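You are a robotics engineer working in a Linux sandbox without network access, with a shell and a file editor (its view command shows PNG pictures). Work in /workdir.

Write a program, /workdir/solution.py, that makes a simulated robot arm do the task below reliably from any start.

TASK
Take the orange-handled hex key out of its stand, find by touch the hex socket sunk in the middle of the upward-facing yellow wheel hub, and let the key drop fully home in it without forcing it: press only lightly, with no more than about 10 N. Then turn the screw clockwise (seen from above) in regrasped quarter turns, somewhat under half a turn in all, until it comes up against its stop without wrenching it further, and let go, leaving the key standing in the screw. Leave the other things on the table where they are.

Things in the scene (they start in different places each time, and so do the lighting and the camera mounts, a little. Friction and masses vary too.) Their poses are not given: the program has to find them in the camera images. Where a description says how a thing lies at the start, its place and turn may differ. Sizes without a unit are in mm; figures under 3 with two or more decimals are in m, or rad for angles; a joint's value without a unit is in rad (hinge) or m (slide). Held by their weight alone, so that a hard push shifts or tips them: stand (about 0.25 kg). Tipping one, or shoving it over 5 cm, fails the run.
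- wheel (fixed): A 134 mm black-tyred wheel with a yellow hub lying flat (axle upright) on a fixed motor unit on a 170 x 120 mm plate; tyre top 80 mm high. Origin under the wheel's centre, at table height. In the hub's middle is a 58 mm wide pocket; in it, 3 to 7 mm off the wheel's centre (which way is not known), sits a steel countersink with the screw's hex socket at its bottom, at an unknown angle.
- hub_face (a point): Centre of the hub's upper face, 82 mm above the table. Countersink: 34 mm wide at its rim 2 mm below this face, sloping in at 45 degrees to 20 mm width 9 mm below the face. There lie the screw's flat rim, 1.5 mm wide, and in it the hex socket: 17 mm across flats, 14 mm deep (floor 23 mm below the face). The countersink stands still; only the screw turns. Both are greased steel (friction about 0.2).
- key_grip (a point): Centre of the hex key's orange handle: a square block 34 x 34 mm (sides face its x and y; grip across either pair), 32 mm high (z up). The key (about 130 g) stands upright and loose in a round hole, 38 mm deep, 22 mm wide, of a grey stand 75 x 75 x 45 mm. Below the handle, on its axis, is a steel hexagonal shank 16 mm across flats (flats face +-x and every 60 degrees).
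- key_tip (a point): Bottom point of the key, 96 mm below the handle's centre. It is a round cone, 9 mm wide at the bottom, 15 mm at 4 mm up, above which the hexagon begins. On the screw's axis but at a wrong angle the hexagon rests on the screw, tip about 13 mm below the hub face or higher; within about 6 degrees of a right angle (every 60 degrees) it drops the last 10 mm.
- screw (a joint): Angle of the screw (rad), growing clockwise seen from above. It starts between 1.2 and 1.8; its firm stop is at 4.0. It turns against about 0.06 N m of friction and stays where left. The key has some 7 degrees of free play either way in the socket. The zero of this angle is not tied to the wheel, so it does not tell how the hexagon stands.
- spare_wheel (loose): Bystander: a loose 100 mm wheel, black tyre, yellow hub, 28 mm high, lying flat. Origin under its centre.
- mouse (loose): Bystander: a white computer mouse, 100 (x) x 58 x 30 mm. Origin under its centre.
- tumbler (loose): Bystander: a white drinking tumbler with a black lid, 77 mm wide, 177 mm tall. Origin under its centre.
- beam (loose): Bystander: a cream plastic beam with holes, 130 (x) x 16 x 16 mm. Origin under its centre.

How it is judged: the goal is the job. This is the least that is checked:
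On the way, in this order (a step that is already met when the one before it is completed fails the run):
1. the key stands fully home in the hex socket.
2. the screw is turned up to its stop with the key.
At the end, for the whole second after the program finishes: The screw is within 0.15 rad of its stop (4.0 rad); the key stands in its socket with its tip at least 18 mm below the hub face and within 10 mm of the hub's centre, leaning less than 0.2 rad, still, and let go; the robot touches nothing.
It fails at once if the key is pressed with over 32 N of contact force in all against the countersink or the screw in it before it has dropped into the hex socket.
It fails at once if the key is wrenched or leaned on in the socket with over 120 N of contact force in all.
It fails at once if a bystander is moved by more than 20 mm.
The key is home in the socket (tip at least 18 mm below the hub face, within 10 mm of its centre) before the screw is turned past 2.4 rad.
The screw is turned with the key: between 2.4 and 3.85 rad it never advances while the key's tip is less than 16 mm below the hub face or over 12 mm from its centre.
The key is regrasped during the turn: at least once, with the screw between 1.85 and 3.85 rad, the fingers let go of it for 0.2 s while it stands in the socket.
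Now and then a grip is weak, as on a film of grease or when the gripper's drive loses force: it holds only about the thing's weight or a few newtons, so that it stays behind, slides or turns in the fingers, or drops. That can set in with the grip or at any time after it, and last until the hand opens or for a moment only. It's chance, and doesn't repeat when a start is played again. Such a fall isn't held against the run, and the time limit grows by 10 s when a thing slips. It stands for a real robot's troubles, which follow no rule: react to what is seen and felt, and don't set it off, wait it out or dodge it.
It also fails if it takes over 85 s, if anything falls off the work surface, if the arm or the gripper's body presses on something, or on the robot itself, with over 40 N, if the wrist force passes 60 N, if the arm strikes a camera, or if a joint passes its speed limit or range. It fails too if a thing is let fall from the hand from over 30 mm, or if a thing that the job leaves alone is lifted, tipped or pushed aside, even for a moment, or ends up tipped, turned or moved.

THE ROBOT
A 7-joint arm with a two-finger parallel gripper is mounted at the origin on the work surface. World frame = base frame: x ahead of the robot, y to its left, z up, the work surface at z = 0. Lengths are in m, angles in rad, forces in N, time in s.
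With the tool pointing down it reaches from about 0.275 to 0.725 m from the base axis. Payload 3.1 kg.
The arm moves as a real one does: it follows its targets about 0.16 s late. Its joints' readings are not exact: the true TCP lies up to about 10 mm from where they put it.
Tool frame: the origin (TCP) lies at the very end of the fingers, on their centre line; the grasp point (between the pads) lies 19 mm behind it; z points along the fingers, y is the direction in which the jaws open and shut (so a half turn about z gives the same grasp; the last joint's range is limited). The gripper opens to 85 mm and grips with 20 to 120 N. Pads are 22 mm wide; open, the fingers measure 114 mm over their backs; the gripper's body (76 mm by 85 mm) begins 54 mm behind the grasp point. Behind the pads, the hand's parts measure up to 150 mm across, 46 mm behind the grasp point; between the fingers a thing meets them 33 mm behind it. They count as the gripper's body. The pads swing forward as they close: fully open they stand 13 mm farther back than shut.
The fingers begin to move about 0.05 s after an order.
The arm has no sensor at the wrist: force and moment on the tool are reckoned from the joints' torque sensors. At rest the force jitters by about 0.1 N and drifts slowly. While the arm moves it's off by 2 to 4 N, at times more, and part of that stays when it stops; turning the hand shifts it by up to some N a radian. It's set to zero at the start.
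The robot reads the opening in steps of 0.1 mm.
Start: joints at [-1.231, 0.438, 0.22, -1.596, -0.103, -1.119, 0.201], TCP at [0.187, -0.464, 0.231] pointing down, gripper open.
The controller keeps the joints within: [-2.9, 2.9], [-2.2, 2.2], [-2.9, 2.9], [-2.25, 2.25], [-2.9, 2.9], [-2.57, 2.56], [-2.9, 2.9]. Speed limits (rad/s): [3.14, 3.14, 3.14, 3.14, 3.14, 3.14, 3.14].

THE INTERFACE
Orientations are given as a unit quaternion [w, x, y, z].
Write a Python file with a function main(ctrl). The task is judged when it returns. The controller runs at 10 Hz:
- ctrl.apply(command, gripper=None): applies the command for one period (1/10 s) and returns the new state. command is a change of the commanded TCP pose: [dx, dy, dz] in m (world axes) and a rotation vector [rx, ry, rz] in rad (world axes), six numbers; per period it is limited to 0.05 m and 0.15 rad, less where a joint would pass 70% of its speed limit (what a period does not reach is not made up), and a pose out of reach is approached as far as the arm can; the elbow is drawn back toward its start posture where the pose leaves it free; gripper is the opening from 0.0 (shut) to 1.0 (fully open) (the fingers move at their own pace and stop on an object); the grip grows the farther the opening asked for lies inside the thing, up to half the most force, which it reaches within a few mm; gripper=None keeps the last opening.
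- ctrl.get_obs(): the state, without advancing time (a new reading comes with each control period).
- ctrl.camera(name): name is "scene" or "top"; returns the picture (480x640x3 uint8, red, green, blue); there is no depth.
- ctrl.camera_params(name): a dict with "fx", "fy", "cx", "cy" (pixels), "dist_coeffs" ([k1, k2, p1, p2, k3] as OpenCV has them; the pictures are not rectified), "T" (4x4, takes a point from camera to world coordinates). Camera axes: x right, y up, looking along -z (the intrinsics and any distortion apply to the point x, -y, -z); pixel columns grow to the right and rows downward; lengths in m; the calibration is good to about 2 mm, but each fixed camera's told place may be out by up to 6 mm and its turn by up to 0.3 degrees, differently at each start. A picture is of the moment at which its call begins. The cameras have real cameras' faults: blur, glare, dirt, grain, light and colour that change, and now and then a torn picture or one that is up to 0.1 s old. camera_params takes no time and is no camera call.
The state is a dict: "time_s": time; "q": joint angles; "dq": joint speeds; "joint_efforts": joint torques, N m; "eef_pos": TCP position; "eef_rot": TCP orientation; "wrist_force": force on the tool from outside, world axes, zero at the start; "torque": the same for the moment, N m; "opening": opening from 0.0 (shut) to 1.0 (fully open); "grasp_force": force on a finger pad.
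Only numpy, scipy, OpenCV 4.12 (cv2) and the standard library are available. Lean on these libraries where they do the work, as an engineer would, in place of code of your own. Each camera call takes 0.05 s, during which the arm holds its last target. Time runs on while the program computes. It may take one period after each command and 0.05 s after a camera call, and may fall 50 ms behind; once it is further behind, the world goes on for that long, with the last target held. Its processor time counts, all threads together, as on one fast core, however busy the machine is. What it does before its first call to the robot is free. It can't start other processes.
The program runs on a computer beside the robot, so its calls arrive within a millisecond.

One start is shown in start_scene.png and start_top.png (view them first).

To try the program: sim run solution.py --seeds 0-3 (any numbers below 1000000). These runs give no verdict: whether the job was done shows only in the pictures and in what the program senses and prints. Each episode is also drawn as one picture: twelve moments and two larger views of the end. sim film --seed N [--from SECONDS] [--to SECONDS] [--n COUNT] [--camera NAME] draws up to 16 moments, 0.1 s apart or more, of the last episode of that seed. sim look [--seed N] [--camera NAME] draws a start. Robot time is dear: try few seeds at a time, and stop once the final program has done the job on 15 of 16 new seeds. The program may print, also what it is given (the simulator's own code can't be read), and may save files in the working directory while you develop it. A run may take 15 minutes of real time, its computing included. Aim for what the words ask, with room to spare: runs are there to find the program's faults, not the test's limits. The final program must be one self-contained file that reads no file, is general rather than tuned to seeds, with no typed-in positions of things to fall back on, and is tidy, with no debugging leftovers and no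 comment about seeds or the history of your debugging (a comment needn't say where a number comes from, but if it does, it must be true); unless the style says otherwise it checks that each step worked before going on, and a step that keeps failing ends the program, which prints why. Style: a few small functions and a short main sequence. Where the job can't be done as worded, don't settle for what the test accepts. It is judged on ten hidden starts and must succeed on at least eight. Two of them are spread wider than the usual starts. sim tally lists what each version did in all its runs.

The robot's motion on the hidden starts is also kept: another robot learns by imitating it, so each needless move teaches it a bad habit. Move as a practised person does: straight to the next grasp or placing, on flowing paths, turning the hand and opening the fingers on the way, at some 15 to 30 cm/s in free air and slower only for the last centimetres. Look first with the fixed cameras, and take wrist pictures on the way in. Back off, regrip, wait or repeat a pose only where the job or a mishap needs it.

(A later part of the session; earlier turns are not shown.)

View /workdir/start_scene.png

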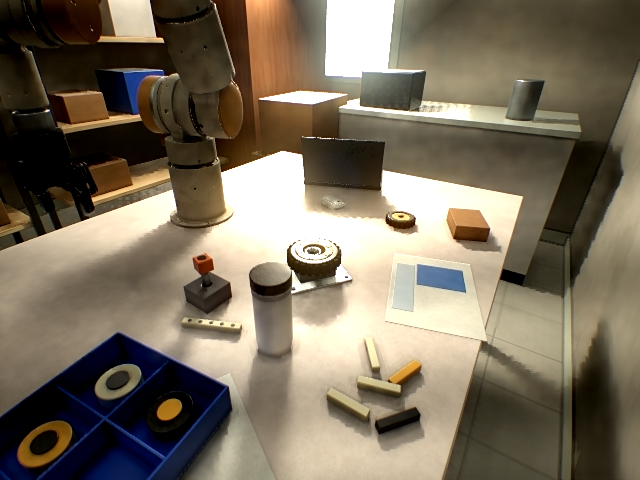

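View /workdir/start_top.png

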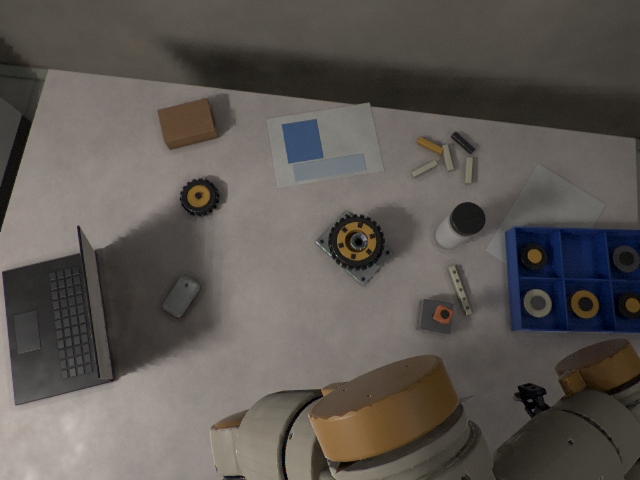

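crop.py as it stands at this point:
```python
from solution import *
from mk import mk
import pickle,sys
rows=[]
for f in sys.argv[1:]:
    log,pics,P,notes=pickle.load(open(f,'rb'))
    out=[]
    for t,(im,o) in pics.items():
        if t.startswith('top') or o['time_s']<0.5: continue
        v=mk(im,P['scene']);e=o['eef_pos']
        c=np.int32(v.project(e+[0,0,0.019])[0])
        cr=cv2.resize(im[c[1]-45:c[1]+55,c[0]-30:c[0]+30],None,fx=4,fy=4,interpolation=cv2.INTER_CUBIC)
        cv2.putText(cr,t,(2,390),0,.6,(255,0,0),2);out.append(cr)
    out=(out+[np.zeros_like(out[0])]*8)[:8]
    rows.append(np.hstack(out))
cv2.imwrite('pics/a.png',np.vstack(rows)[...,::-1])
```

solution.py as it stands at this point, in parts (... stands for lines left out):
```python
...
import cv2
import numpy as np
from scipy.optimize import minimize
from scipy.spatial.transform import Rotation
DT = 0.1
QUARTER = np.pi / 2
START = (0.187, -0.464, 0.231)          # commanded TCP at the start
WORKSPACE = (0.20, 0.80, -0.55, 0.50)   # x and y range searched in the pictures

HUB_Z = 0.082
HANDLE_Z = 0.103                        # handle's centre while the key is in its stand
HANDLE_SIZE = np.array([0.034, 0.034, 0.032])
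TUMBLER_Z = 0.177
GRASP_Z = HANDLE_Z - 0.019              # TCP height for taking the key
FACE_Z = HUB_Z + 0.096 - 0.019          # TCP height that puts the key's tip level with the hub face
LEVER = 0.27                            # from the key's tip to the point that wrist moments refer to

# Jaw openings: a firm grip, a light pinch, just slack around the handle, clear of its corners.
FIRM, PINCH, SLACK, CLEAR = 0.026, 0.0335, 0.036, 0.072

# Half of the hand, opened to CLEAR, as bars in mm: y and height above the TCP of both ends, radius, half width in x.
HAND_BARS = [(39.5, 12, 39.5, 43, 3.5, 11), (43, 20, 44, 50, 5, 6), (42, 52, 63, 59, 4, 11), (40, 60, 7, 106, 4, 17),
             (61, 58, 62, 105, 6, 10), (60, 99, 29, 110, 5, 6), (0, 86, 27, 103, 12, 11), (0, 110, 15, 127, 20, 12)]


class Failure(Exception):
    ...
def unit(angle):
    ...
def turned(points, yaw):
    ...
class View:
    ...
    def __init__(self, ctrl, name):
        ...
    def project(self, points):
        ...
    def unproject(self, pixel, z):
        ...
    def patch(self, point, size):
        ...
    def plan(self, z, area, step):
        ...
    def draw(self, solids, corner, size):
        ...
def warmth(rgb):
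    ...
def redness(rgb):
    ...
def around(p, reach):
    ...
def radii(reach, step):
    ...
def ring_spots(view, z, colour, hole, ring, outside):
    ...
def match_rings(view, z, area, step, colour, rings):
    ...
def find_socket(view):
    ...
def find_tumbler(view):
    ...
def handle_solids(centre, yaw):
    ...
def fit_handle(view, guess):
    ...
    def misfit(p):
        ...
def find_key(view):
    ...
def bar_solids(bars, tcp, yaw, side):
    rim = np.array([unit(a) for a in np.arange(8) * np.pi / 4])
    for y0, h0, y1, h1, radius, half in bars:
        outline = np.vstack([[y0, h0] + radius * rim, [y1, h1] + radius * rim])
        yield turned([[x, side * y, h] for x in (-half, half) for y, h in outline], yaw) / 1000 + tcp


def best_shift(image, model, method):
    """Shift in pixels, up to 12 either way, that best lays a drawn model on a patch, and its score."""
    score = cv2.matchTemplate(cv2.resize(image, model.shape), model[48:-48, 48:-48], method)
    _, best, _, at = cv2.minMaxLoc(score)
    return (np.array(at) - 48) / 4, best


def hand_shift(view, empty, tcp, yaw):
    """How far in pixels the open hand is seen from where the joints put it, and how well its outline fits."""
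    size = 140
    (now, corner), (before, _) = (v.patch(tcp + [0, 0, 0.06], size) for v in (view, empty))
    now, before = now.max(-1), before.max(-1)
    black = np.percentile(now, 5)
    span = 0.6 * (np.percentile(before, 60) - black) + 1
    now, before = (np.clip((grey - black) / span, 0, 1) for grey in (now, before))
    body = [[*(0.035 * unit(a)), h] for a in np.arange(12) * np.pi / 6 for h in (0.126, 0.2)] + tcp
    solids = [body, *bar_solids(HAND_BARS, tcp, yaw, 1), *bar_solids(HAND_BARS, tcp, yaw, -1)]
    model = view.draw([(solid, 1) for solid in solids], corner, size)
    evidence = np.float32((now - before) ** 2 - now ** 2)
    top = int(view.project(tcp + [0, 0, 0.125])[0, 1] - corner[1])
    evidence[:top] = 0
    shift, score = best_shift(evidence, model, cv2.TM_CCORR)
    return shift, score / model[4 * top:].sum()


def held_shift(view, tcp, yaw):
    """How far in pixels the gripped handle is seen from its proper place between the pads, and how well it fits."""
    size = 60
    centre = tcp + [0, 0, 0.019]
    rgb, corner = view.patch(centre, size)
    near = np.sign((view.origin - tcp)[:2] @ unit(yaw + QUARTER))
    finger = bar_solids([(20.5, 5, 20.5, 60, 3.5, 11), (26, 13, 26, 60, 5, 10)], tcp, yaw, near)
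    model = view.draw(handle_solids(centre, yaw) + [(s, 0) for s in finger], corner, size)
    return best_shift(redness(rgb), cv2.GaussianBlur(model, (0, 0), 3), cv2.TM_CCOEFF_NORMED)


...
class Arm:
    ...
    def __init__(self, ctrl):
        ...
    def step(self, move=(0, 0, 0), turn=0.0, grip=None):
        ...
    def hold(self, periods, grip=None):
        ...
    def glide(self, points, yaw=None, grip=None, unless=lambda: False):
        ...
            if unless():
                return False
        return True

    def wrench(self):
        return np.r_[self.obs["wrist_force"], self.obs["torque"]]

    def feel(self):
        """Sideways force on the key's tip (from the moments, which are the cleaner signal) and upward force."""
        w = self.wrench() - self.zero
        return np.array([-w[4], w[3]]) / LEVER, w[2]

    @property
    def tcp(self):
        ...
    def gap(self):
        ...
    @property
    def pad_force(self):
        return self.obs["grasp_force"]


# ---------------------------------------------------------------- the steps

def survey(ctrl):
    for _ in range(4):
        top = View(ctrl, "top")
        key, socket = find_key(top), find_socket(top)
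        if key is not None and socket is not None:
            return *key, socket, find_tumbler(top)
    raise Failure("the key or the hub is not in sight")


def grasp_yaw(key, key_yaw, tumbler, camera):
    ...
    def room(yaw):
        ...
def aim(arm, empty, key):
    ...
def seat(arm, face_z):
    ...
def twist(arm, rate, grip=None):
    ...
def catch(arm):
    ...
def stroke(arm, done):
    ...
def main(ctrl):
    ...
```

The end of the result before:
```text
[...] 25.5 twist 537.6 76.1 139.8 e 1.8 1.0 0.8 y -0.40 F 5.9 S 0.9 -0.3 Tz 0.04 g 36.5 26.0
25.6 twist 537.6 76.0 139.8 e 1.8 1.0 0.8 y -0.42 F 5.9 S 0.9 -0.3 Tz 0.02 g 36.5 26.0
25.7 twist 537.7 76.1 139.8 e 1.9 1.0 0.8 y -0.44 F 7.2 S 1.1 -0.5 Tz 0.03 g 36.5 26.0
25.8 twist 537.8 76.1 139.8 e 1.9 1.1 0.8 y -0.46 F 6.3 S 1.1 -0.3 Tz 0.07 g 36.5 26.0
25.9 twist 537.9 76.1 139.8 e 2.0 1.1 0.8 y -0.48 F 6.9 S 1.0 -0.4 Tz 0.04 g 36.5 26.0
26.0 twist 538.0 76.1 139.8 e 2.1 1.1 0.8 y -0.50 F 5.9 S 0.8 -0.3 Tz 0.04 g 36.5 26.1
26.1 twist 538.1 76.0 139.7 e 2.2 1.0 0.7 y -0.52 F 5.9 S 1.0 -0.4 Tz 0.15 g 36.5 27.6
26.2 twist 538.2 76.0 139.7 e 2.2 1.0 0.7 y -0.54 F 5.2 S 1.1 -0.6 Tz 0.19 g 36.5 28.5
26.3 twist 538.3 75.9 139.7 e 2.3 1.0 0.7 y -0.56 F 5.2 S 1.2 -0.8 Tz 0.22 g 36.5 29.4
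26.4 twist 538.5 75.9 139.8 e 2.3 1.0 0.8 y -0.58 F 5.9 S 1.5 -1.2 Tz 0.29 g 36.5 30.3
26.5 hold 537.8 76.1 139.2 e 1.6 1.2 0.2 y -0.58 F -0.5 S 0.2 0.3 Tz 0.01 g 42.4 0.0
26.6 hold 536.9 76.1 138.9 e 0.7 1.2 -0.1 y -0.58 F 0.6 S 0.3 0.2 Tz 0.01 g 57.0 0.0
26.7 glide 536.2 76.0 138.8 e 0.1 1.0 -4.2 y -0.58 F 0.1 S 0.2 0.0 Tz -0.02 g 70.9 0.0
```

```bash
cd /workdir; python3 - <<'E'
s=open('solution.py').read()
s=s.replace("FIRM, PINCH, SLACK, CLEAR = 0.026, 0.0335, 0.036, 0.072","FIRM, PINCH, SLACK, CLEAR = 0.026, 0.0335, 0.040, 0.072")
s=s.replace('''FACE_Z = HUB_Z + 0.096 - 0.019          # TCP height that puts the key's tip level with the hub face
''','''TIP_Z = HANDLE_Z - 0.096                # the key's tip while it is in its stand
''')
s=s.replace('''def best_shift(image, model, method):
    """Shift in pixels, up to 12 either way, that best lays a drawn model on a patch, and its score."""
    score = cv2.matchTemplate(cv2.resize(image, model.shape), model[48:-48, 48:-48], method)
    _, best, _, at = cv2.minMaxLoc(score)
    return (np.array(at) - 48) / 4, best
''','''def best_shift(image, model, method, reach):
    """Shift in pixels, within reach (across, down), that best lays a drawn model on a patch, and its score."""
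    u, v = 4 * np.array(reach)
    score = cv2.matchTemplate(cv2.resize(image, model.shape), model[v:-v, u:-u], method)
    _, best, _, at = cv2.minMaxLoc(score)
    return np.array(at) / 4 - reach, best
''').replace("model, cv2.TM_CCORR)","model, cv2.TM_CCORR, (9, 9))").replace("3), cv2.TM_CCOEFF_NORMED)","3), cv2.TM_CCOEFF_NORMED, (6, 12))")
s=s[:s.index('def survey(')]+'''def survey(arm):
    """The key's place and yaw, the socket and the tumbler. The arm swings aside if it hides something."""
    for attempt in range(4):
        if attempt == 2:
            arm.glide([turned(arm.pos, -0.25)])
        top = View(arm.ctrl, "top")
        key, socket = find_key(top), find_socket(top)
        if key is None and attempt == 3:
            key = find_key(View(arm.ctrl, "scene"))
        if key is not None and socket is not None:
            return *key, socket, find_tumbler(top)
    raise Failure("the key or the wheel's hub cannot be seen")


def facing(place, camera):
    """The yaw at which the jaws open along the camera's line of sight."""
    return np.arctan2(camera[1] - place[1], camera[0] - place[0]) + QUARTER


def grasp_yaw(key, key_yaw, tumbler, camera):
    """Close the jaws along the direction the scene camera judges worst, unless the tumbler is in the way."""
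    def room(yaw):
        local = np.abs(turned([*(tumbler - key), 0], -yaw)[:2])
        return np.linalg.norm(np.maximum(local - [0.02, 0.07], 0)) - 0.039

    best = facing(key, camera)
    yaw = best + (key_yaw - best + QUARTER / 2) % QUARTER - QUARTER / 2
    other = yaw - np.copysign(QUARTER, yaw - best)
    return other if room(yaw) < min(0.02, room(other)) else yaw


def aim(arm, empty, key):
    """The key's place in the arm's own readings, from where the scene camera sees it against the hand."""
    view = View(arm.ctrl, "scene")
    shift, hand_fit = hand_shift(view, empty, arm.tcp, arm.yaw)
    seen, _, key_fit = fit_handle(empty, key)
    seen = view.unproject(view.project([*seen, HANDLE_Z])[0] - shift + [0, 1.5], HANDLE_Z)
    print("aim", shift, "%.2f %.2f" % (hand_fit, key_fit), np.round((seen - key) * 1e3, 1), "along y %.1f" % ((seen - key) @ unit(arm.yaw + QUARTER) * 1e3)) #D
    if hand_fit < 0.2 or key_fit < 0.7 or np.linalg.norm(seen - key) > 0.03:
        return key
    sight = (key - view.origin[:2]) / np.linalg.norm(key - view.origin[:2])
    return seen - 0.4 * sight * (sight @ (seen - key))


def close_on_key(arm):
    """Grip the handle. Returns how far the tip stands out along the jaws' line, or None if the grip is bad.

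    Jaws that close off centre wedge the key at a lean: the gap shows how much, the side force which way.
    """
    arm.hold(2, 0.046)
    arm.tare()
    push = 0.0
    for gap in (0.039, 0.035, FIRM, FIRM):
        arm.step(grip=gap)
        push += arm.feel()[0] @ unit(arm.yaw + QUARTER) / 4
    print("grip %.1f %.0f push %.2f" % (arm.gap * 1e3, arm.pad_force, push)) #D
    if arm.pad_force < 40 or not 0.031 < arm.gap < 0.039:
        return None
    return np.sign(push) * np.clip((arm.gap - 0.033) / 0.23, 0, 0.012 * abs(push))


def fetch(arm, spot, shift, yaw, tumbler, camera):
    """Take the key at spot and carry its tip by shift. Returns the TCP height of hub-face level, and the lean."""
    grasp = arm.yaw
    for _ in range(3):
        arm.glide([[*spot, GRASP_Z]], grip=CLEAR)
        lean = close_on_key(arm)
        if lean is None:
            arm.hold(3, CLEAR)
            continue
        face_z = arm.tcp[2] + HUB_Z - TIP_Z
        before = held_shift(View(arm.ctrl, "scene"), arm.tcp, arm.yaw)
        goal = spot + shift + lean * (unit(grasp + QUARTER) - unit(yaw + QUARTER))
        nearest = np.linalg.norm(np.linspace(spot, goal) - tumbler, axis=1).min()
        high = face_z + 0.03 + (TUMBLER_Z - HUB_Z) * (nearest < 0.085)

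        def lost():
            return arm.gap < 0.030 or (arm.pad_force < 20 and arm.tcp[2] < GRASP_Z + 0.015)

        if arm.glide([[*spot, high], [*goal, high]], yaw, unless=lost):
            view = View(arm.ctrl, "scene")
            after = held_shift(view, arm.tcp, arm.yaw)
            scale = 0.01 / np.ptp(view.project([arm.tcp, arm.tcp + [0, 0, 0.01]])[:, 1])
            slip = (after[0][1] - before[0][1]) * scale if min(before[1], after[1]) > 0.55 else 0.0
            print("held", before, after, "slip %.1f lean %.1f" % (slip * 1e3, lean * 1e3)) #D
            return face_z + (slip if slip > 0.005 else 0), lean
        print("the key slipped; taking it again")
        if arm.gap < 0.030:
            arm.glide([[*arm.pos[:2], max(arm.pos[2], 0.15)], [*spot, 0.15]], grasp, CLEAR)
            if fit_handle(View(arm.ctrl, "scene"), spot)[2] < 0.6:
                raise Failure("the key fell and is no longer in its stand")
        else:
            arm.glide([[*spot, GRASP_Z]])
            arm.hold(3, CLEAR)
    raise Failure("the key cannot be gripped")


def lower(arm, floor):
    """Sink slowly until the tip touches or the TCP is at floor. Returns the side and upward force."""
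    for _ in range(120):
        side, up = arm.feel()
        if up > 2.6 or np.linalg.norm(side) > 1.0 or arm.tcp[2] < floor:
            break
        if up < 1.2 and np.linalg.norm(side) < 0.4:
            arm.tare(0.2)
        arm.step([0, 0, -0.0004])
    arm.step([0, 0, max(arm.tcp[2] - arm.pos[2], 0)])
    return arm.feel()


def hop(arm, way, length, lift):
    """Shift the tip sideways, slightly raised. Returns the side force if it runs into a wall, else None."""
    start = arm.tcp[:2]
    arm.step([0, 0, lift])
    sent = 0.0
    for _ in range(int(length / 0.001) + 8):
        advance = min(0.001, length - sent)
        arm.step([*(way * advance), 0])
        sent += advance
        side, up = arm.feel()
        if -side @ way > 1.5 + 0.25 * max(up, 0):
            return side
        if (arm.tcp[:2] - start) @ way > 0.6 * length and sent >= length:
            break
    return None


def seat(arm, face_z):
    """Tap the tip down and hop it along the slopes it meets until it stands in the socket's mouth."""
    start, misses = arm.pos[:2], 0
    way, sloped = unit(arm.yaw), False
    arm.glide([[*start, face_z + 0.003]])
    arm.hold(1)
    arm.tare()
    for _ in range(12):
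        side, up = lower(arm, face_z - 0.0145)
        depth, push = face_z - arm.tcp[2], np.linalg.norm(side)
        print("tap t %.1f depth %.1f side %s up %.1f at %s" % (arm.obs["time_s"], depth * 1e3, np.round(side, 1), up, np.round((arm.tcp[:2] - start) * 1e3, 1))) #D
        if arm.gap < 0.030:
            raise Failure("the key fell from the fingers")
        if depth > 0.012:
            return
        if push > 0.4 + 0.2 * up:
            way, sloped = side / push, True
            wall = hop(arm, way, np.clip(0.8 * (0.014 - depth), 0.002, 0.008), 0.0005)
        elif depth > 0.005:
            wall = hop(arm, way, 0.0035, 0.002)
        else:
            misses, sloped = misses + 1, False
            arm.glide([arm.pos + [0, 0, 0.004], [*(start + 0.012 * unit(QUARTER + 2.5 * misses)), face_z + 0.003]])
            continue
        if wall is not None and not sloped:
            way, sloped = wall / np.linalg.norm(wall), True
            wall = hop(arm, way, 0.006, 0)
        if wall is not None and depth > 0.005:
            print("walled") #D
            return
    raise Failure("the socket cannot be found by touch")


def twist(arm, rate, grip=None):
    """Turn clockwise for one period, giving way to sideways force."""
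    side, _ = arm.feel()
    give = 0.002 * side * max(0, 1 - 1.2 / (np.linalg.norm(side) + 1e-9))
    arm.step([*(give * DT), 0], -rate * DT, grip)


def catch(arm):
    """Turn the key, standing loose between the pads, until it has dropped home and drags on the screw."""
    arm.tare()
    dragging = 0
    while dragging < 3 and arm.obs["q"][6] < 2.6:
        twist(arm, 0.45, SLACK)
        dragging = dragging + 1 if arm.pad_force > 0.7 else 0
    return dragging == 3


def stroke(arm, done):
    """Pinch the key and turn it by a quarter, slowly once the stop may be near. Returns the turn, and if it hit."""
    start, rate, felt = arm.yaw + 0.1, 0.45, []
    while (swept := start - arm.yaw) < QUARTER and arm.obs["q"][6] < 2.75 and arm.gap < SLACK + 0.003:
        rate = min(rate + 0.15, np.clip(2.5 * (2.1 - done - swept), 0.25, 0.8))
        twist(arm, rate, max(arm.grip - 0.0003, PINCH) if arm.pad_force < 5 else None)
        felt.append([arm.obs["torque"][2], arm.pad_force])
        if done + swept > 1.9 and len(felt) > 3:
            torque, squeeze = felt[-1] - np.median(felt[-10:], axis=0)
            if torque > 0.25 or (torque > 0.12 and squeeze > 2.5):
                return swept, True
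    return swept, False


def drive(arm):
    """Turn the screw up to its stop in quarter turns, letting go and swinging back between them."""
    done = 0.0
    for _ in range(5):
        start, yaw = arm.pos, arm.yaw
        swept, stopped = 0.0, False
        if catch(arm):
            print("caught %.2f t %.1f" % (yaw - arm.yaw, arm.obs["time_s"])) #D
            View(arm.ctrl, "scene") #D
            swept, stopped = stroke(arm, done)
        print("stroke %.2f %s gap %.1f moved %s" % (swept, stopped, arm.gap * 1e3, np.round((arm.pos - start) * 1e3, 1))) #D
        done += swept
        twisted = np.clip((arm.gap - 0.034) / 0.026, 0, 0.4)
        arm.hold(2, CLEAR)
        if stopped:
            return
        if done > 3.6:
            break
        along = unit(arm.yaw + QUARTER)
        centre = start[:2] + along * ((arm.pos - start)[:2] @ along)
        arm.glide([[*centre, start[2]]], arm.yaw + twisted + QUARTER * (1 if swept else 2))
        View(arm.ctrl, "scene") #D
        arm.hold(2, SLACK)
    raise Failure("the screw did not come up against its stop")


def main(ctrl):
    arm = Arm(ctrl)
    try:
        empty = View(ctrl, "scene")
        key, key_yaw, socket, tumbler = survey(arm)
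        yaw = grasp_yaw(key, key_yaw, tumbler, empty.origin)
        ctrl.note(key=key, yaw=yaw, socket=socket) #D
        arm.glide([[*key, 0.195], [*key, 0.15]], yaw, CLEAR)
        arm.hold(2)
        spot = aim(arm, empty, key)
        print("spot along y %.1f" % ((spot - key) @ unit(yaw + QUARTER) * 1e3), "yaw off sight %.2f" % (yaw - facing(key, empty.origin))) #D
        yaw = max(yaw, facing(socket, empty.origin) + 0.65)
        face_z, lean = fetch(arm, spot, socket - key, yaw, tumbler, empty.origin)
        seat(arm, face_z)
        arm.step(grip=SLACK)
        arm.glide([[*(arm.tcp[:2] + lean * unit(arm.yaw + QUARTER)), GRASP_Z + HUB_Z - TIP_Z - 0.016]])
        View(ctrl, "scene") #D
        drive(arm)
        print("the screw is at its stop")
    except Failure as failure:
        print("giving up:", failure)
        return
    arm.glide([arm.pos + [0, 0, 0.06]])
    View(ctrl, "scene") #D
'''
s=s.replace('''    def feel(self):''','''    def tare(self, share=1.0):
        self.zero = self.zero + share * (self.wrench() - self.zero)

    def feel(self):''')
open('work.py','w').write(s)
E
cat > go.sh <<'E'
cat work.py wrap.py > dev.py; sim run dev.py --seeds $1 | grep -v 'drawn\|printed:' | sed 's/(forces smoothed.*limit)//' | tee out.txt; python3 crop.py $(grep -o 'data/r.*pkl' out.txt)
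E
sed -i 's/out=(out+\[np.zeros_like(out\[0\])\]\*8)\[:8\]/out=(out[1:]+[np.zeros_like(out[0])]*8)[:8]/' crop.py; sh go.sh 4-7
```

View /workdir/pics/a.png

```text
seed 4: ran (25.87 s, 0.12 s of it while the program computed)
  peaks : {'wrist_N': 6.63, 'joint_speed': 0.2}
    aim [-3.5  -1.25] 0.76 0.93 [10.4  2.1] along y -2.5
    spot along y -0.3 yaw off sight -0.37
    grip 34.6 60 push 0.38
    held (array([-2.75, -2.25]), 0.9116955995559692) (array([-2.75, -3.  ]), 0.8803710341453552) slip -1.9 lean 4.5
    tap t 8.2 depth 2.1 side [0.2 1.1] up -1.5 at [0.1 0.4]
    tap t 9.4 depth 1.4 side [-1.1 -0.9] up 1.5 at [1.2 7.9]
    tap t 10.9 depth 0.7 side [-0.9  0.6] up -0.0 at [-4.4  3. ]
    tap t 13.2 depth 4.0 side [ 1.6 -2.1] up 5.0 at [-10.5   6.8]
    tap t 14.4 depth 3.1 side [-0.5  1.1] up -0.8 at [-6.7  1.8]
    tap t 15.8 depth 2.9 side [-0.1 -1.5] up 2.4 at [-9.2  8.1]
    tap t 17.2 depth 2.2 side [-1.2  0.3] up -0.4 at [-10.1   0.8]
    tap t 18.5 depth 1.6 side [ 1.3 -1. ] up 1.1 at [-17.    2.2]
    tap t 19.7 depth 1.3 side [-0.5  1. ] up -0.0 at [-11.3  -1.9]
    tap t 21.2 depth 1.1 side [-1.2  0.4] up 0.3 at [-14.5   5. ]
    tap t 22.5 depth 0.6 side [-0.4  1. ] up 1.6 at [-22.2   7.3]
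    tap t 23.5 depth -0.9 side [ 1.  -3.8] up 6.2 at [-24.8  13. ]
    giving up: the socket cannot be found by touch
    data/r_2475893.pkl
seed 5: ran (24.17 s, 0.12 s of it while the program computed)
  peaks : {'wrist_N': 5.33, 'joint_speed': 0.29}
    aim [-1.75  1.  ] 0.79 0.90 [6.3 1.3] along y -6.0
    spot along y -4.8 yaw off sight 0.60
    grip 34.1 59 push -1.02
    held (array([-3.  , -0.25]), 0.9404609203338623) (array([-2.75,  1.  ]), 0.9428717494010925) slip 3.8 lean -4.6
    tap t 8.6 depth -2.3 side [1.2 0.6] up 0.1 at [-0.6 -0.4]
    tap t 10.2 depth -1.9 side [1.7 0. ] up -0.6 at [6.1 3.6]
    tap t 11.5 depth -2.0 side [1.2 0.4] up -0.5 at [14.6  4.6]
    tap t 12.6 depth -2.8 side [-0.  -0.1] up -0.6 at [22.7  6.6]
    tap t 13.4 depth -3.8 side [ 1.7 -0. ] up -1.1 at [-5.7 -8.6]
    tap t 15.0 depth -3.3 side [-1.6 -0.3] up 0.9 at [ 0.3 -9.1]
    tap t 16.0 depth -4.4 side [0.  0.1] up 0.1 at [ -6.1 -11.2]
    tap t 16.8 depth -3.1 side [-1.3 -1.8] up 0.8 at [10.8  3.5]
    tap t 17.9 depth -4.6 side [1.4 0.5] up -1.5 at [ 7.  -2.3]
    tap t 19.3 depth -4.1 side [-1.2  0. ] up 1.0 at [14.3 -0.1]
    tap t 21.0 depth -4.1 side [-0.3 -1.3] up 0.6 at [7.  0.3]
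    tap t 22.0 depth -5.0 side [0.9 0.6] up -0.0 at [ 3.8 -7.5]
    giving up: the socket cannot be found by touch
    data/r_2564866.pkl
seed 6: ran (32.82 s, 0.17 s of it while the program computed)
  peaks : {'wrist_N': 18.55, 'joint_speed': 0.31}
    aim [-1.25  1.25] 0.68 0.74 [2.5 5.4] along y -5.0
    spot along y -5.2 yaw off sight 1.40
    grip 33.2 60 push 0.25
    held (array([-2.75,  0.  ]), 0.7960659861564636) (array([-2.25,  0.  ]), 0.9429172873497009) slip 0.0 lean 1.0
    tap t 9.5 depth 0.6 side [-0.1 -1.1] up -0.6 at [0.1 0.4]
    tap t 11.5 depth 2.5 side [1.2 0.7] up 1.9 at [-0.5 -9.2]
    tap t 12.6 depth 1.8 side [ 0.7 -1. ] up 0.4 at [ 6.3 -3.4]
    tap t 14.1 depth 1.7 side [-0.3 -0.4] up 5.2 at [10.8 -9.8]
    tap t 15.5 depth -2.2 side [ 0.8 -0.4] up 0.2 at [-6.7 -9.3]
    tap t 17.9 depth 1.7 side [-0.8  1. ] up 3.9 at [  0.5 -13. ]
    tap t 19.7 depth 2.0 side [ 3.8 -2.3] up 15.1 at [ -3.8 -12.5]
    tap t 22.3 depth 2.2 side [-0.3  0.2] up 5.7 at [  3.1 -10.3]
    tap t 25.5 depth 5.9 side [-1.3  0.5] up 3.6 at [11.4  3.8]
    tap t 27.8 depth 9.4 side [-1.   0.7] up 5.9 at [6.  6.1]
    tap t 28.5 depth 8.1 side [-1.   0.4] up -1.5 at [1.1 8.1]
    tap t 30.3 depth 8.8 side [ 1.1 -2.3] up 4.1 at [-1.   8.6]
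    giving up: the socket cannot be found by touch
    data/r_2836532.pkl
seed 7: ran (22.64 s, 0.14 s of it while the program computed)
  peaks : {'wrist_N': 10.78, 'joint_speed': 0.38}
    aim [-1.   -0.25] 0.31 0.78 [4.3 4.8] along y 2.7
    spot along y 2.8 yaw off sight -0.47
    grip 35.2 60 push -0.09
    held (array([-1.75, -2.5 ]), 0.9392765760421753) (array([-2.,  0.]), 0.9469227194786072) slip 7.5 lean -1.1
    tap t 11.7 depth 13.7 side [ 0.5 -0.7] up -0.2 at [0.1 0.4]
    caught 0.36 t 13.1
    stroke 1.60 False gap 38.0 moved [1.8 1.6 0. ]
    caught 0.27 t 18.0
    stroke 0.82 True gap 39.0 moved [-0.  -0.3  0. ]
    the screw is at its stop
    data/r_2433296.pkl
4 run
```

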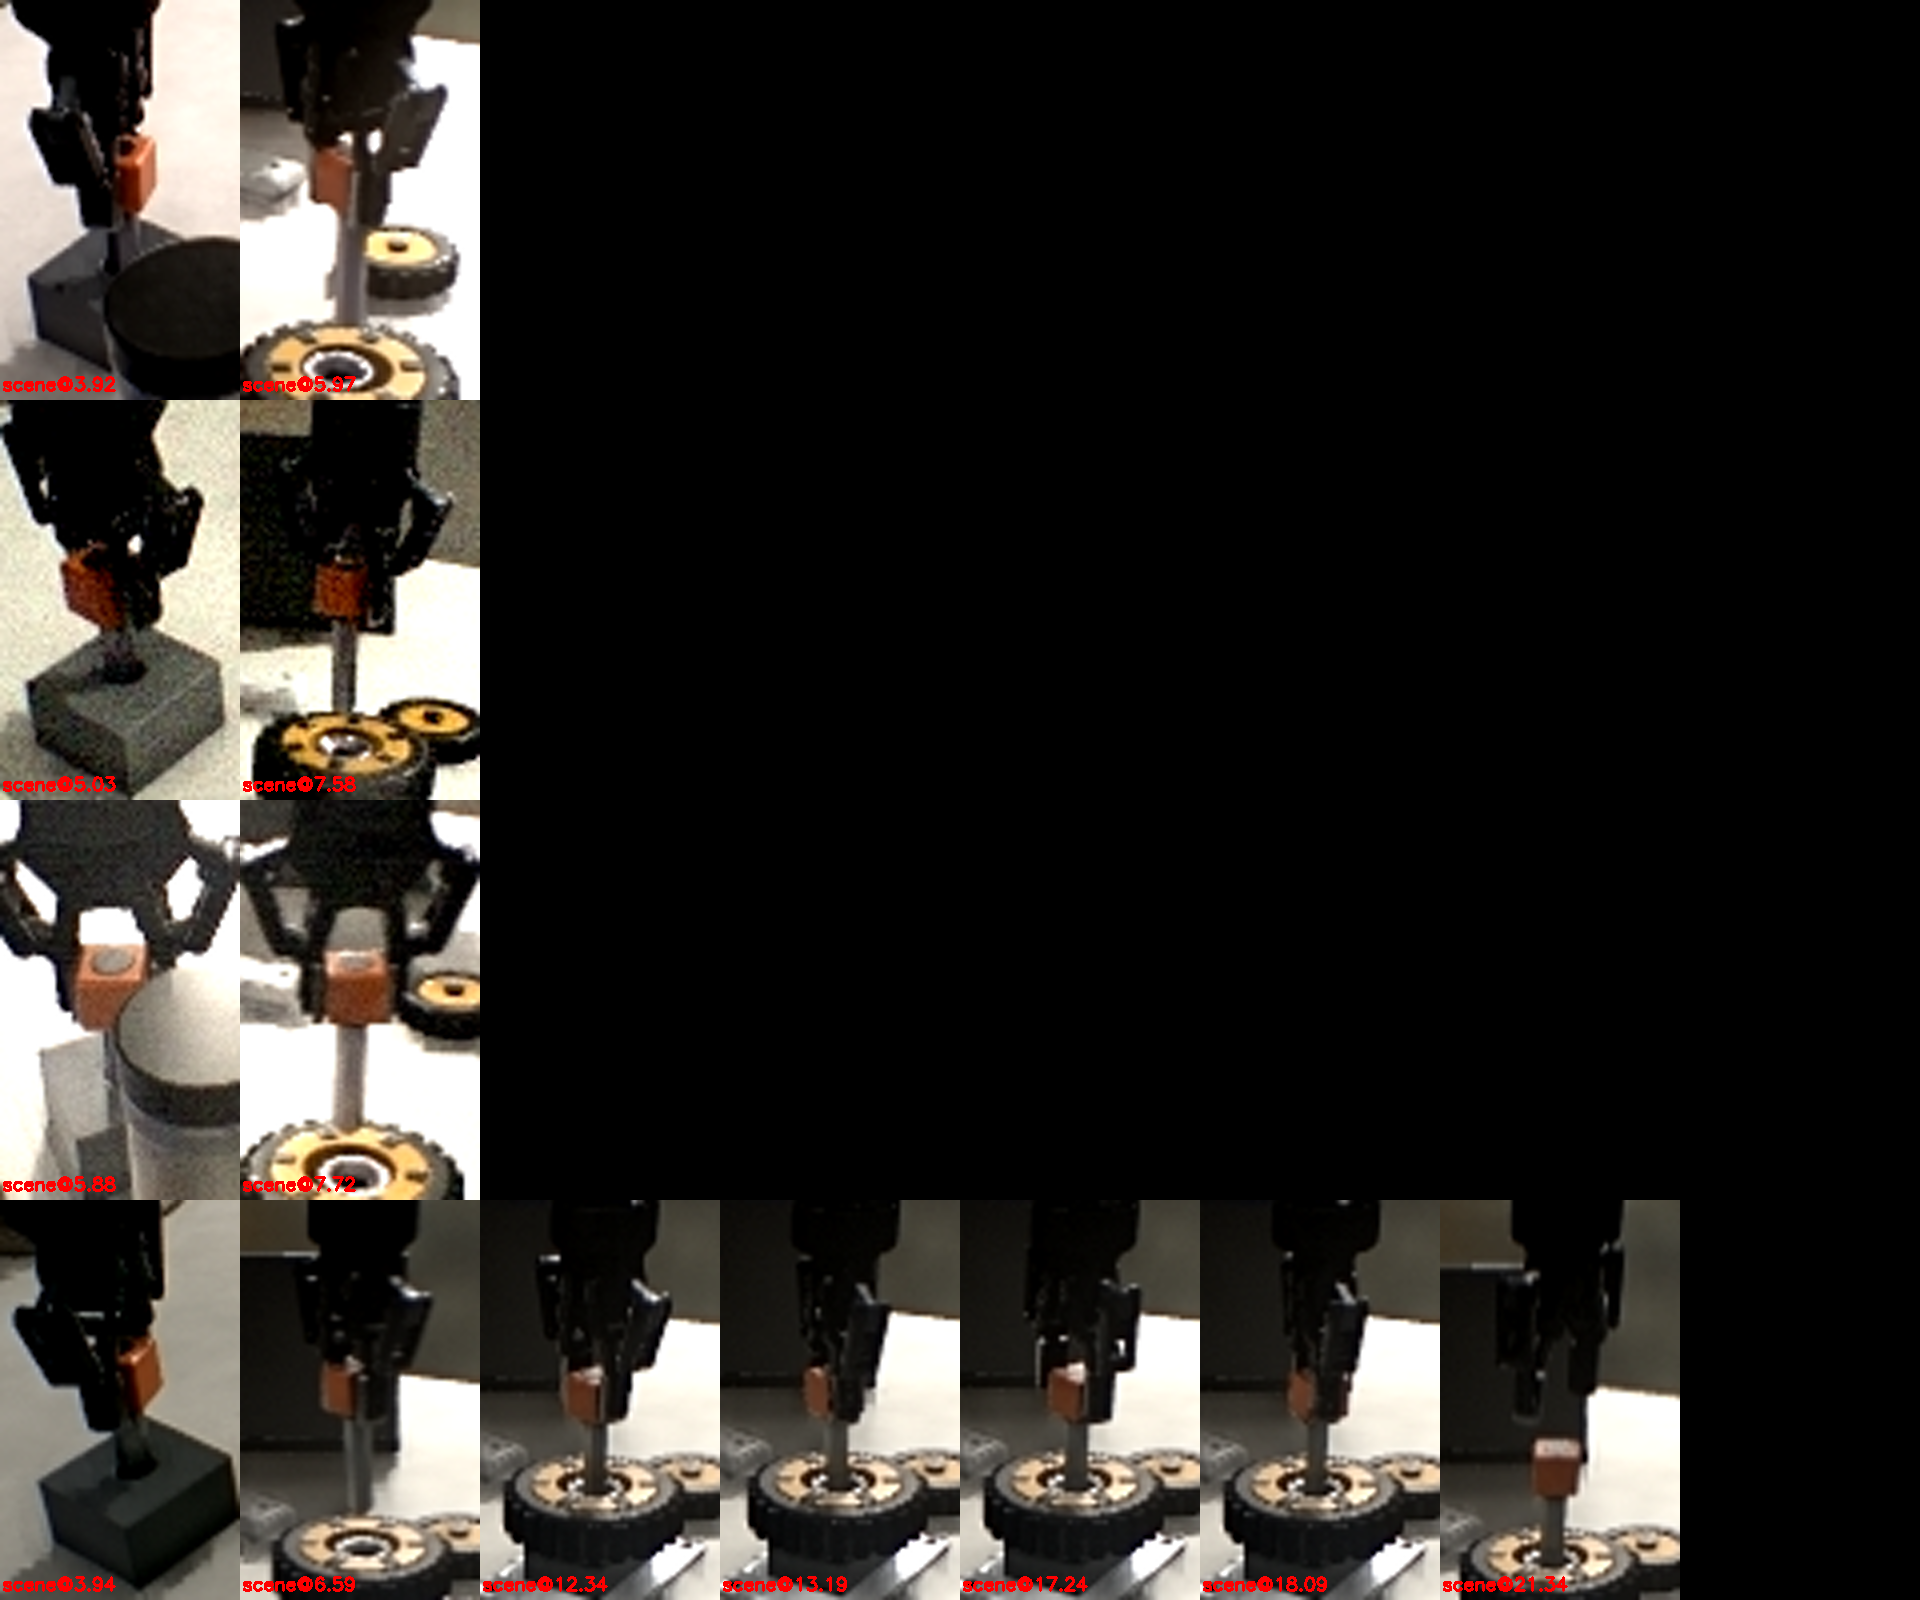

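```bash
cd /workdir; cat > raw.py <<'E'
import pickle,sys,numpy as np
log,*_=pickle.load(open(sys.argv[1],'rb'))
f=lambda v,n=1:' '.join(('%%5.%df'%n)%x for x in np.ravel(v))
for o in log:
    if float(sys.argv[2])<=o['time_s']<=float(sys.argv[3]):
        T=o['torque'];print('%.1f %-6s'%(o['time_s'],o['tag'].split('/')[-1]),f(o['eef_pos']*1e3),'F',f(o['wrist_force']),'S',f([-T[1]/.27,T[0]/.27]),'Tz %.2f'%T[2],'g %.2f'%o['grasp_force'],'dq',f(o['dq']*1e3,0))
E
python3 raw.py data/r_2564866.pkl 7.6 12.7; python3 raw.py data/r_2475893.pkl 6.5 9.6;  python3 raw.py data/r_2836532.pkl 8.3 9.6
```

```text
7.7 glide  568.9 152.5 190.1 F   0.7  -7.1  -1.5 S   1.0  -7.9 Tz 1.44 g 58.19 dq    29    21    -8    27     1     4     9
7.8 glide  568.5 152.0 188.8 F   0.5  -6.2  -1.2 S   0.8  -6.9 Tz 1.26 g 58.19 dq    32    41   -71    -1    -1    -3     0
7.9 glide  569.8 151.0 185.4 F   0.5  -6.9  -1.1 S   0.7  -7.3 Tz 1.28 g 58.18 dq    43    77   -80     3    -1   173     0
8.0 glide  571.3 151.8 179.5 F   1.7  -6.1  -1.0 S   1.8  -6.7 Tz 1.25 g 58.19 dq    50    95   -77   -83     2   159    -0
8.1 glide  569.6 151.8 171.4 F   0.6  -6.1  -0.5 S   0.2  -6.9 Tz 1.19 g 58.18 dq    46    88   -73   -79    -0   144     0
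8.2 glide  569.1 151.7 165.8 F   0.5  -6.5  -0.7 S  -0.0  -7.4 Tz 1.28 g 58.18 dq    37    53   -58   -28     0    86     0
8.3 hold   569.4 151.4 163.8 F   0.6  -6.4  -1.3 S   0.6  -7.2 Tz 1.28 g 58.18 dq    29    13   -44     5    -2    34    -0
8.4 lower  569.7 150.9 163.5 F   1.2  -7.1  -1.3 S   1.3  -7.6 Tz 1.41 g 58.18 dq    26     7   -38     1     1    14   -22
8.5 lower  569.5 150.6 163.0 F   1.7  -6.1  -1.0 S   1.8  -6.8 Tz 1.28 g 58.18 dq    23    11   -37    -1    38    10   -20
8.6 lower  568.6 150.9 162.1 F   1.7  -5.9  -1.1 S   1.8  -6.6 Tz 1.26 g 58.18 dq    22    10   -32    -0    30     1   -19
8.7 hop    567.9 151.0 161.8 F   1.4  -6.5  -1.1 S   1.6  -7.2 Tz 1.36 g 58.18 dq    20     2   -29    24    28     0   -19
8.8 hop    569.2 151.6 162.9 F   0.4  -6.6  -0.9 S   0.3  -7.4 Tz 1.26 g 58.18 dq    18     0   -25    47    18     1   -15
8.9 hop    570.9 152.4 163.7 F   0.8  -7.2  -0.9 S   0.9  -8.1 Tz 1.44 g 58.18 dq    19    24   -19    51    11    -1   -11
9.0 hop    571.5 153.0 163.6 F   0.4  -7.4  -1.4 S   0.8  -8.2 Tz 1.45 g 58.18 dq    19    27   -17    50     9   -45    -9
9.1 hop    572.0 153.2 163.5 F   0.7  -6.8  -1.4 S   1.0  -7.3 Tz 1.32 g 58.18 dq    18    25   -15    52     6   -27    -8
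9.2 hop    572.7 153.6 163.6 F   1.0  -6.4  -0.7 S   0.8  -7.3 Tz 1.30 g 58.18 dq    17    24   -14    52     4   -28    -8
9.3 hop    573.5 154.0 163.7 F   1.1  -6.6  -0.2 S   0.6  -7.5 Tz 1.33 g 58.18 dq    16    24   -13    50     4   -25    -6
9.4 hop    574.3 154.5 163.7 F   0.6  -7.1  -0.2 S  -0.1  -8.2 Tz 1.39 g 58.18 dq    16    24   -11    50     3   -24    -6
9.5 hop    575.2 154.9 163.7 F   0.6  -6.9  -0.5 S   0.3  -7.9 Tz 1.37 g 58.18 dq    15    24   -11    49     2   -23    -5
9.6 lower  576.0 155.4 163.7 F   0.6  -7.2  -0.7 S   0.4  -8.1 Tz 1.41 g 58.18 dq    14    20   -13    38     4   -12    -7
9.7 lower  576.4 155.6 163.5 F   0.9  -6.6  -0.5 S   0.5  -7.7 Tz 1.36 g 58.18 dq    15    12   -20    12     8    -0    -8
9.8 lower  576.2 155.5 163.1 F   1.0  -6.7  -0.4 S   0.8  -7.6 Tz 1.35 g 58.18 dq    14     9   -22     6    10     0    -8
9.9 lower  576.0 155.3 162.8 F   1.0  -6.4  -0.5 S   0.7  -7.4 Tz 1.32 g 58.18 dq    13     9   -21     7    10    -0    -8
10.0 lower  575.8 155.2 162.4 F   1.4  -6.5  -1.0 S   1.4  -7.3 Tz 1.39 g 58.18 dq    13     9   -21     5    10    -0    -8
10.1 lower  575.5 155.0 162.0 F   1.5  -6.8  -1.3 S   1.9  -7.2 Tz 1.40 g 58.18 dq    13     9   -20     3    10     1    -8
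10.2 lower  575.3 154.9 161.6 F   1.7  -6.8  -1.7 S   2.3  -7.2 Tz 1.41 g 58.18 dq    11     6   -17     6    11    -1    -9
10.3 hop    575.5 155.0 161.9 F   1.7  -6.7  -1.8 S   2.4  -7.2 Tz 1.43 g 58.18 dq    10    -2   -13    17    11    -1    -9
10.4 hop    576.0 155.3 162.3 F   1.8  -6.9  -1.7 S   2.5  -7.4 Tz 1.47 g 58.18 dq     7     2   -10    20     8    -1    -9
10.5 hop    577.3 155.7 163.0 F   1.4  -5.9  -1.2 S   1.9  -6.4 Tz 1.25 g 58.18 dq     3    15    -5    42    -0     2    -9
10.6 hop    578.8 156.1 162.9 F   1.3  -6.4  -2.2 S   2.2  -6.9 Tz 1.33 g 58.18 dq     1    25    -3    44    -1    -0   -10
10.7 hop    580.3 156.5 162.7 F   1.3  -6.3  -1.2 S   1.3  -7.1 Tz 1.29 g 58.18 dq     1    25    -1    47    -0   -22    -9
10.8 hop    580.6 156.2 162.7 F   0.6  -6.9  -0.5 S   0.3  -7.8 Tz 1.34 g 58.18 dq     0    23    -2    45    -1   -36    -8
10.9 hop    581.2 156.2 162.6 F   0.7  -6.6  -0.5 S   0.3  -7.6 Tz 1.32 g 58.18 dq     1    22    -0    46    -1   -30    -8
11.0 hop    582.0 156.2 162.6 F   0.8  -6.4  -0.7 S   0.5  -7.4 Tz 1.32 g 58.18 dq     0    22     1    45    -0   -28    -8
11.1 hop    582.8 156.2 162.6 F   1.1  -6.7  -0.9 S   1.2  -7.5 Tz 1.35 g 58.18 dq    -0    23    -0    45    -0   -25    -8
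11.2 lower  583.6 156.3 162.6 F   1.0  -6.6  -1.5 S   1.4  -7.2 Tz 1.32 g 58.18 dq    -1    19    -0    34     0   -14    -7
11.3 lower  584.1 156.3 162.3 F   1.5  -6.8  -1.3 S   1.5  -7.5 Tz 1.39 g 58.18 dq     5    10   -14     7    -1    -1    -5
11.4 lower  583.9 156.0 162.0 F   1.4  -6.4  -1.9 S   2.2  -6.9 Tz 1.35 g 58.18 dq    11     6   -11     1     1     1    -5
11.5 lower  583.8 155.9 161.7 F   1.1  -6.3  -1.6 S   1.8  -6.8 Tz 1.31 g 58.18 dq     7     4   -10     4     0    -0    -5
11.6 hop    584.1 155.8 161.9 F   1.2  -6.1  -1.6 S   1.7  -6.5 Tz 1.24 g 58.18 dq     4    -2    -8    12    -1     1    -5
11.7 hop    584.7 155.8 162.3 F   1.2  -6.1  -1.4 S   1.4  -6.6 Tz 1.24 g 58.18 dq     3     2    -2    20    -0   -19    -4
11.8 hop    585.2 156.0 163.0 F  -0.2  -6.6  -1.4 S   0.0  -7.2 Tz 1.22 g 58.18 dq     4    15     1    42     1   -18    -1
11.9 hop    585.9 156.2 162.9 F  -0.3  -6.9  -1.5 S  -0.1  -7.4 Tz 1.24 g 58.18 dq     1    25    -1    42    -0   -25    -1
12.0 hop    586.8 156.1 162.7 F   0.1  -6.1  -0.8 S  -0.2  -6.9 Tz 1.17 g 58.18 dq     2    24     0    43   -15   -23    -1
12.1 hop    587.8 156.0 162.8 F   0.4  -6.4  -1.7 S   0.9  -6.9 Tz 1.25 g 58.18 dq     2    22     0    44    -7   -25    -1
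12.2 hop    588.8 156.0 162.8 F   0.6  -6.7  -1.9 S   1.2  -7.1 Tz 1.32 g 58.18 dq     2    22    -0    45   -10   -25    -1
12.3 hop    589.7 155.9 162.9 F   0.5  -7.2  -1.6 S   1.0  -7.6 Tz 1.36 g 58.18 dq    -2    21     9    43    -9   -24     0
12.4 hop    590.7 156.8 162.8 F   0.3  -6.5  -1.8 S   0.9  -7.0 Tz 1.25 g 58.18 dq     4    22    19    44    -7   -23    -0
12.5 lower  591.5 157.7 162.8 F   1.0  -6.4  -1.8 S   1.7  -6.8 Tz 1.30 g 58.18 dq     1    19     7    33    -7   -12    -1
12.6 lower  591.9 158.0 162.5 F   0.1  -6.8  -1.7 S   0.6  -7.4 Tz 1.30 g 58.18 dq     2     6     0     7     0    -6    -2
12.7 glide  591.9 158.0 162.7 F   0.3  -7.3  -1.3 S   0.5  -8.0 Tz 1.40 g 58.18 dq     3    -2    -0    11    -1   -11    -3
6.6 glide  658.1 -19.3 166.0 F   7.5   2.2  -0.7 S   4.3   1.0 Tz 0.45 g 60.00 dq    40    46   -82   -24    31    85   -18
6.7 hold   658.1 -19.2 163.9 F   8.2   0.7  -1.0 S   4.6   0.4 Tz 0.48 g 60.00 dq    34    10   -64     3    34    34   -23
6.8 lower  657.7 -19.1 163.1 F   8.7   0.8  -0.9 S   5.0   0.4 Tz 0.51 g 60.00 dq    33     8   -56     0    37    15   -24
6.9 lower  656.9 -18.9 162.2 F   8.9   0.9  -1.2 S   5.1   0.6 Tz 0.52 g 60.00 dq    30    12   -55    -0    32    13   -23
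7.0 lower  656.8 -18.8 161.6 F   8.6   0.5  -1.6 S   5.0   0.4 Tz 0.52 g 60.00 dq    29    13   -52    37    31    12   -22
7.1 lower  657.7 -19.0 161.8 F   8.1   0.8  -0.9 S   4.7   0.5 Tz 0.47 g 60.00 dq    28    12   -50    32    29    10   -20
7.2 lower  658.0 -19.0 161.5 F   8.4   0.9  -1.1 S   4.8   0.5 Tz 0.49 g 60.00 dq    26    12   -48    21    29    11   -20
7.3 lower  658.1 -19.0 161.2 F   8.6   1.0  -0.9 S   4.9   0.5 Tz 0.50 g 60.00 dq    26    12   -45    19    27    11   -19
7.4 lower  658.2 -19.0 160.8 F   9.0   1.5  -1.0 S   5.1   0.8 Tz 0.52 g 60.00 dq    25    11   -44    18    25    10   -18
7.5 lower  658.3 -19.0 160.5 F   8.7   1.3  -1.6 S   5.0   0.8 Tz 0.49 g 60.00 dq    24    10   -42    17    25    10   -18
7.6 lower  658.3 -19.0 160.1 F   8.2   1.5  -1.5 S   4.7   0.9 Tz 0.47 g 60.00 dq    23    11   -40    15    24    10   -17
7.7 lower  658.3 -19.0 159.7 F   8.1   1.3  -2.3 S   4.6   0.9 Tz 0.47 g 60.00 dq    22    10   -39    14    23     9   -16
7.8 lower  658.3 -19.0 159.3 F   8.5   1.6  -2.2 S   4.9   1.2 Tz 0.50 g 60.00 dq    21    10   -37    13    22     9   -16
7.9 lower  658.3 -19.0 158.9 F   9.0   1.8  -2.3 S   5.0   1.3 Tz 0.52 g 60.00 dq    20    10   -35    13    21     8   -14
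8.0 lower  658.3 -19.0 158.5 F   8.8   2.2  -2.2 S   5.0   1.5 Tz 0.52 g 60.00 dq    19     9   -35    11    20     9   -14
8.1 lower  658.4 -19.0 158.1 F   8.8   2.4  -2.3 S   5.0   1.6 Tz 0.52 g 60.00 dq    18    10   -33    11    19     9   -13
8.2 lower  658.3 -19.0 157.7 F   8.9   2.3  -2.7 S   5.0   1.6 Tz 0.52 g 60.00 dq    17     8   -29    13    21    -1   -13
8.3 hop    658.5 -18.9 158.0 F   8.7   2.7  -2.1 S   5.0   1.6 Tz 0.52 g 60.00 dq    16    -2   -26    23    19    -1   -14
8.4 hop    659.0 -18.8 158.6 F   8.4   2.5  -2.0 S   4.7   1.6 Tz 0.48 g 60.00 dq    17     2   -25    20    17    -0    -8
8.5 hop    659.4 -18.3 159.1 F   7.8   2.4  -2.1 S   4.5   1.5 Tz 0.48 g 60.00 dq    27     0   -22    20    16    -1    -1
8.6 hop    659.7 -17.2 159.0 F   8.2   1.7  -2.5 S   4.7   1.2 Tz 0.48 g 60.00 dq    29    14   -20    16    15    -0     0
8.7 hop    659.8 -16.1 158.8 F   8.3   0.7  -2.1 S   4.8   0.6 Tz 0.47 g 60.00 dq    29     8   -20    18    11     0     0
8.8 hop    659.5 -15.3 158.8 F   7.9   0.7  -2.0 S   4.6   0.5 Tz 0.48 g 60.00 dq    26     7   -20    18    11   -16    -0
8.9 hop    659.5 -14.4 158.9 F   7.8   0.1  -1.9 S   4.5   0.2 Tz 0.45 g 60.00 dq    26     7   -19    18    12    -9     0
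9.0 hop    659.5 -13.5 158.9 F   7.8  -0.1  -1.6 S   4.4   0.0 Tz 0.44 g 60.00 dq    26     7   -17    17    10    -9    22
9.1 hop    659.5 -12.5 158.9 F   7.8   0.3  -1.7 S   4.4   0.3 Tz 0.46 g 60.00 dq    25     7   -16    17    10    -7    10
9.2 lower  659.6 -11.7 158.9 F   7.3   0.6  -0.4 S   4.1   0.1 Tz 0.45 g 60.05 dq    22     6   -18    14     8    -5     4
9.3 lower  659.6 -11.5 158.8 F   7.2   0.3   0.2 S   3.9  -0.2 Tz 0.44 g 60.13 dq    11     7   -21     7    11    -0    -1
9.4 lower  659.3 -11.5 158.5 F   6.8   0.1   0.4 S   3.7  -0.4 Tz 0.44 g 60.19 dq     9     6   -17     7    12    -0    -0
9.5 hop    659.4 -11.4 158.6 F   6.9  -0.2  -0.2 S   3.7  -0.5 Tz 0.44 g 60.10 dq    10    -0   -11    16    14     0     0
9.6 hop    659.7 -11.2 159.0 F   7.3  -0.1  -0.1 S   4.0  -0.5 Tz 0.45 g 60.06 dq     8    -1   -15     6    15    -7   -15
8.3 glide  640.8 -69.4 165.9 F  -3.7  -8.2  -1.4 S  -2.0  -4.4 Tz -1.46 g 59.43 dq    27    43   -56   -31    23    84     0
8.4 hold   640.8 -68.9 163.8 F  -3.7  -7.8  -1.1 S  -1.6  -4.3 Tz -1.44 g 59.43 dq    23    11   -39     4    24    32    -0
8.5 lower  640.8 -68.8 163.4 F  -3.8  -8.1  -0.7 S  -1.7  -4.4 Tz -1.48 g 59.43 dq    20     5   -34     0    24    14   -23
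8.6 lower  640.5 -68.5 162.8 F  -3.7  -7.9  -0.4 S  -1.5  -4.3 Tz -1.43 g 59.43 dq    18     9   -33     0    21    11   -18
8.7 lower  640.1 -68.4 162.0 F  -3.5  -7.9  -0.6 S  -1.4  -4.3 Tz -1.40 g 59.43 dq    17    11   -31    -0    20    10   -16
8.8 lower  639.7 -68.3 161.2 F  -3.8  -8.1  -0.7 S  -1.6  -4.4 Tz -1.48 g 59.43 dq    17    10   -29    -0    17    10   -14
8.9 lower  639.3 -68.2 160.6 F  -4.0  -8.6  -0.7 S  -1.7  -4.7 Tz -1.56 g 59.43 dq    17    12   -28    11    18     8   -13
9.0 lower  640.0 -68.2 160.5 F  -3.3  -7.8  -0.6 S  -1.5  -4.2 Tz -1.42 g 59.43 dq    15     8   -28    23    14    10   -12
9.1 lower  640.4 -68.4 160.5 F  -3.1  -8.3  -1.2 S  -1.6  -4.5 Tz -1.48 g 59.43 dq    15     9   -27    12    16     8   -11
9.2 lower  640.5 -68.3 160.1 F  -3.4  -8.9  -1.3 S  -1.8  -4.8 Tz -1.62 g 59.43 dq    15    10   -25     9    15     9   -11
9.3 lower  640.6 -68.4 159.8 F  -3.2  -9.4  -1.4 S  -1.8  -5.1 Tz -1.69 g 59.43 dq    14     8   -25     9    14     9   -10
9.4 lower  640.7 -68.4 159.4 F  -2.9  -9.9  -1.3 S  -1.6  -5.4 Tz -1.77 g 59.43 dq    13     8   -23     8    13     9    -9
9.5 lower  640.7 -68.4 159.1 F  -3.1 -10.0  -1.4 S  -1.7  -5.4 Tz -1.79 g 59.43 dq    12     6   -21     8    13     1   -10
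```

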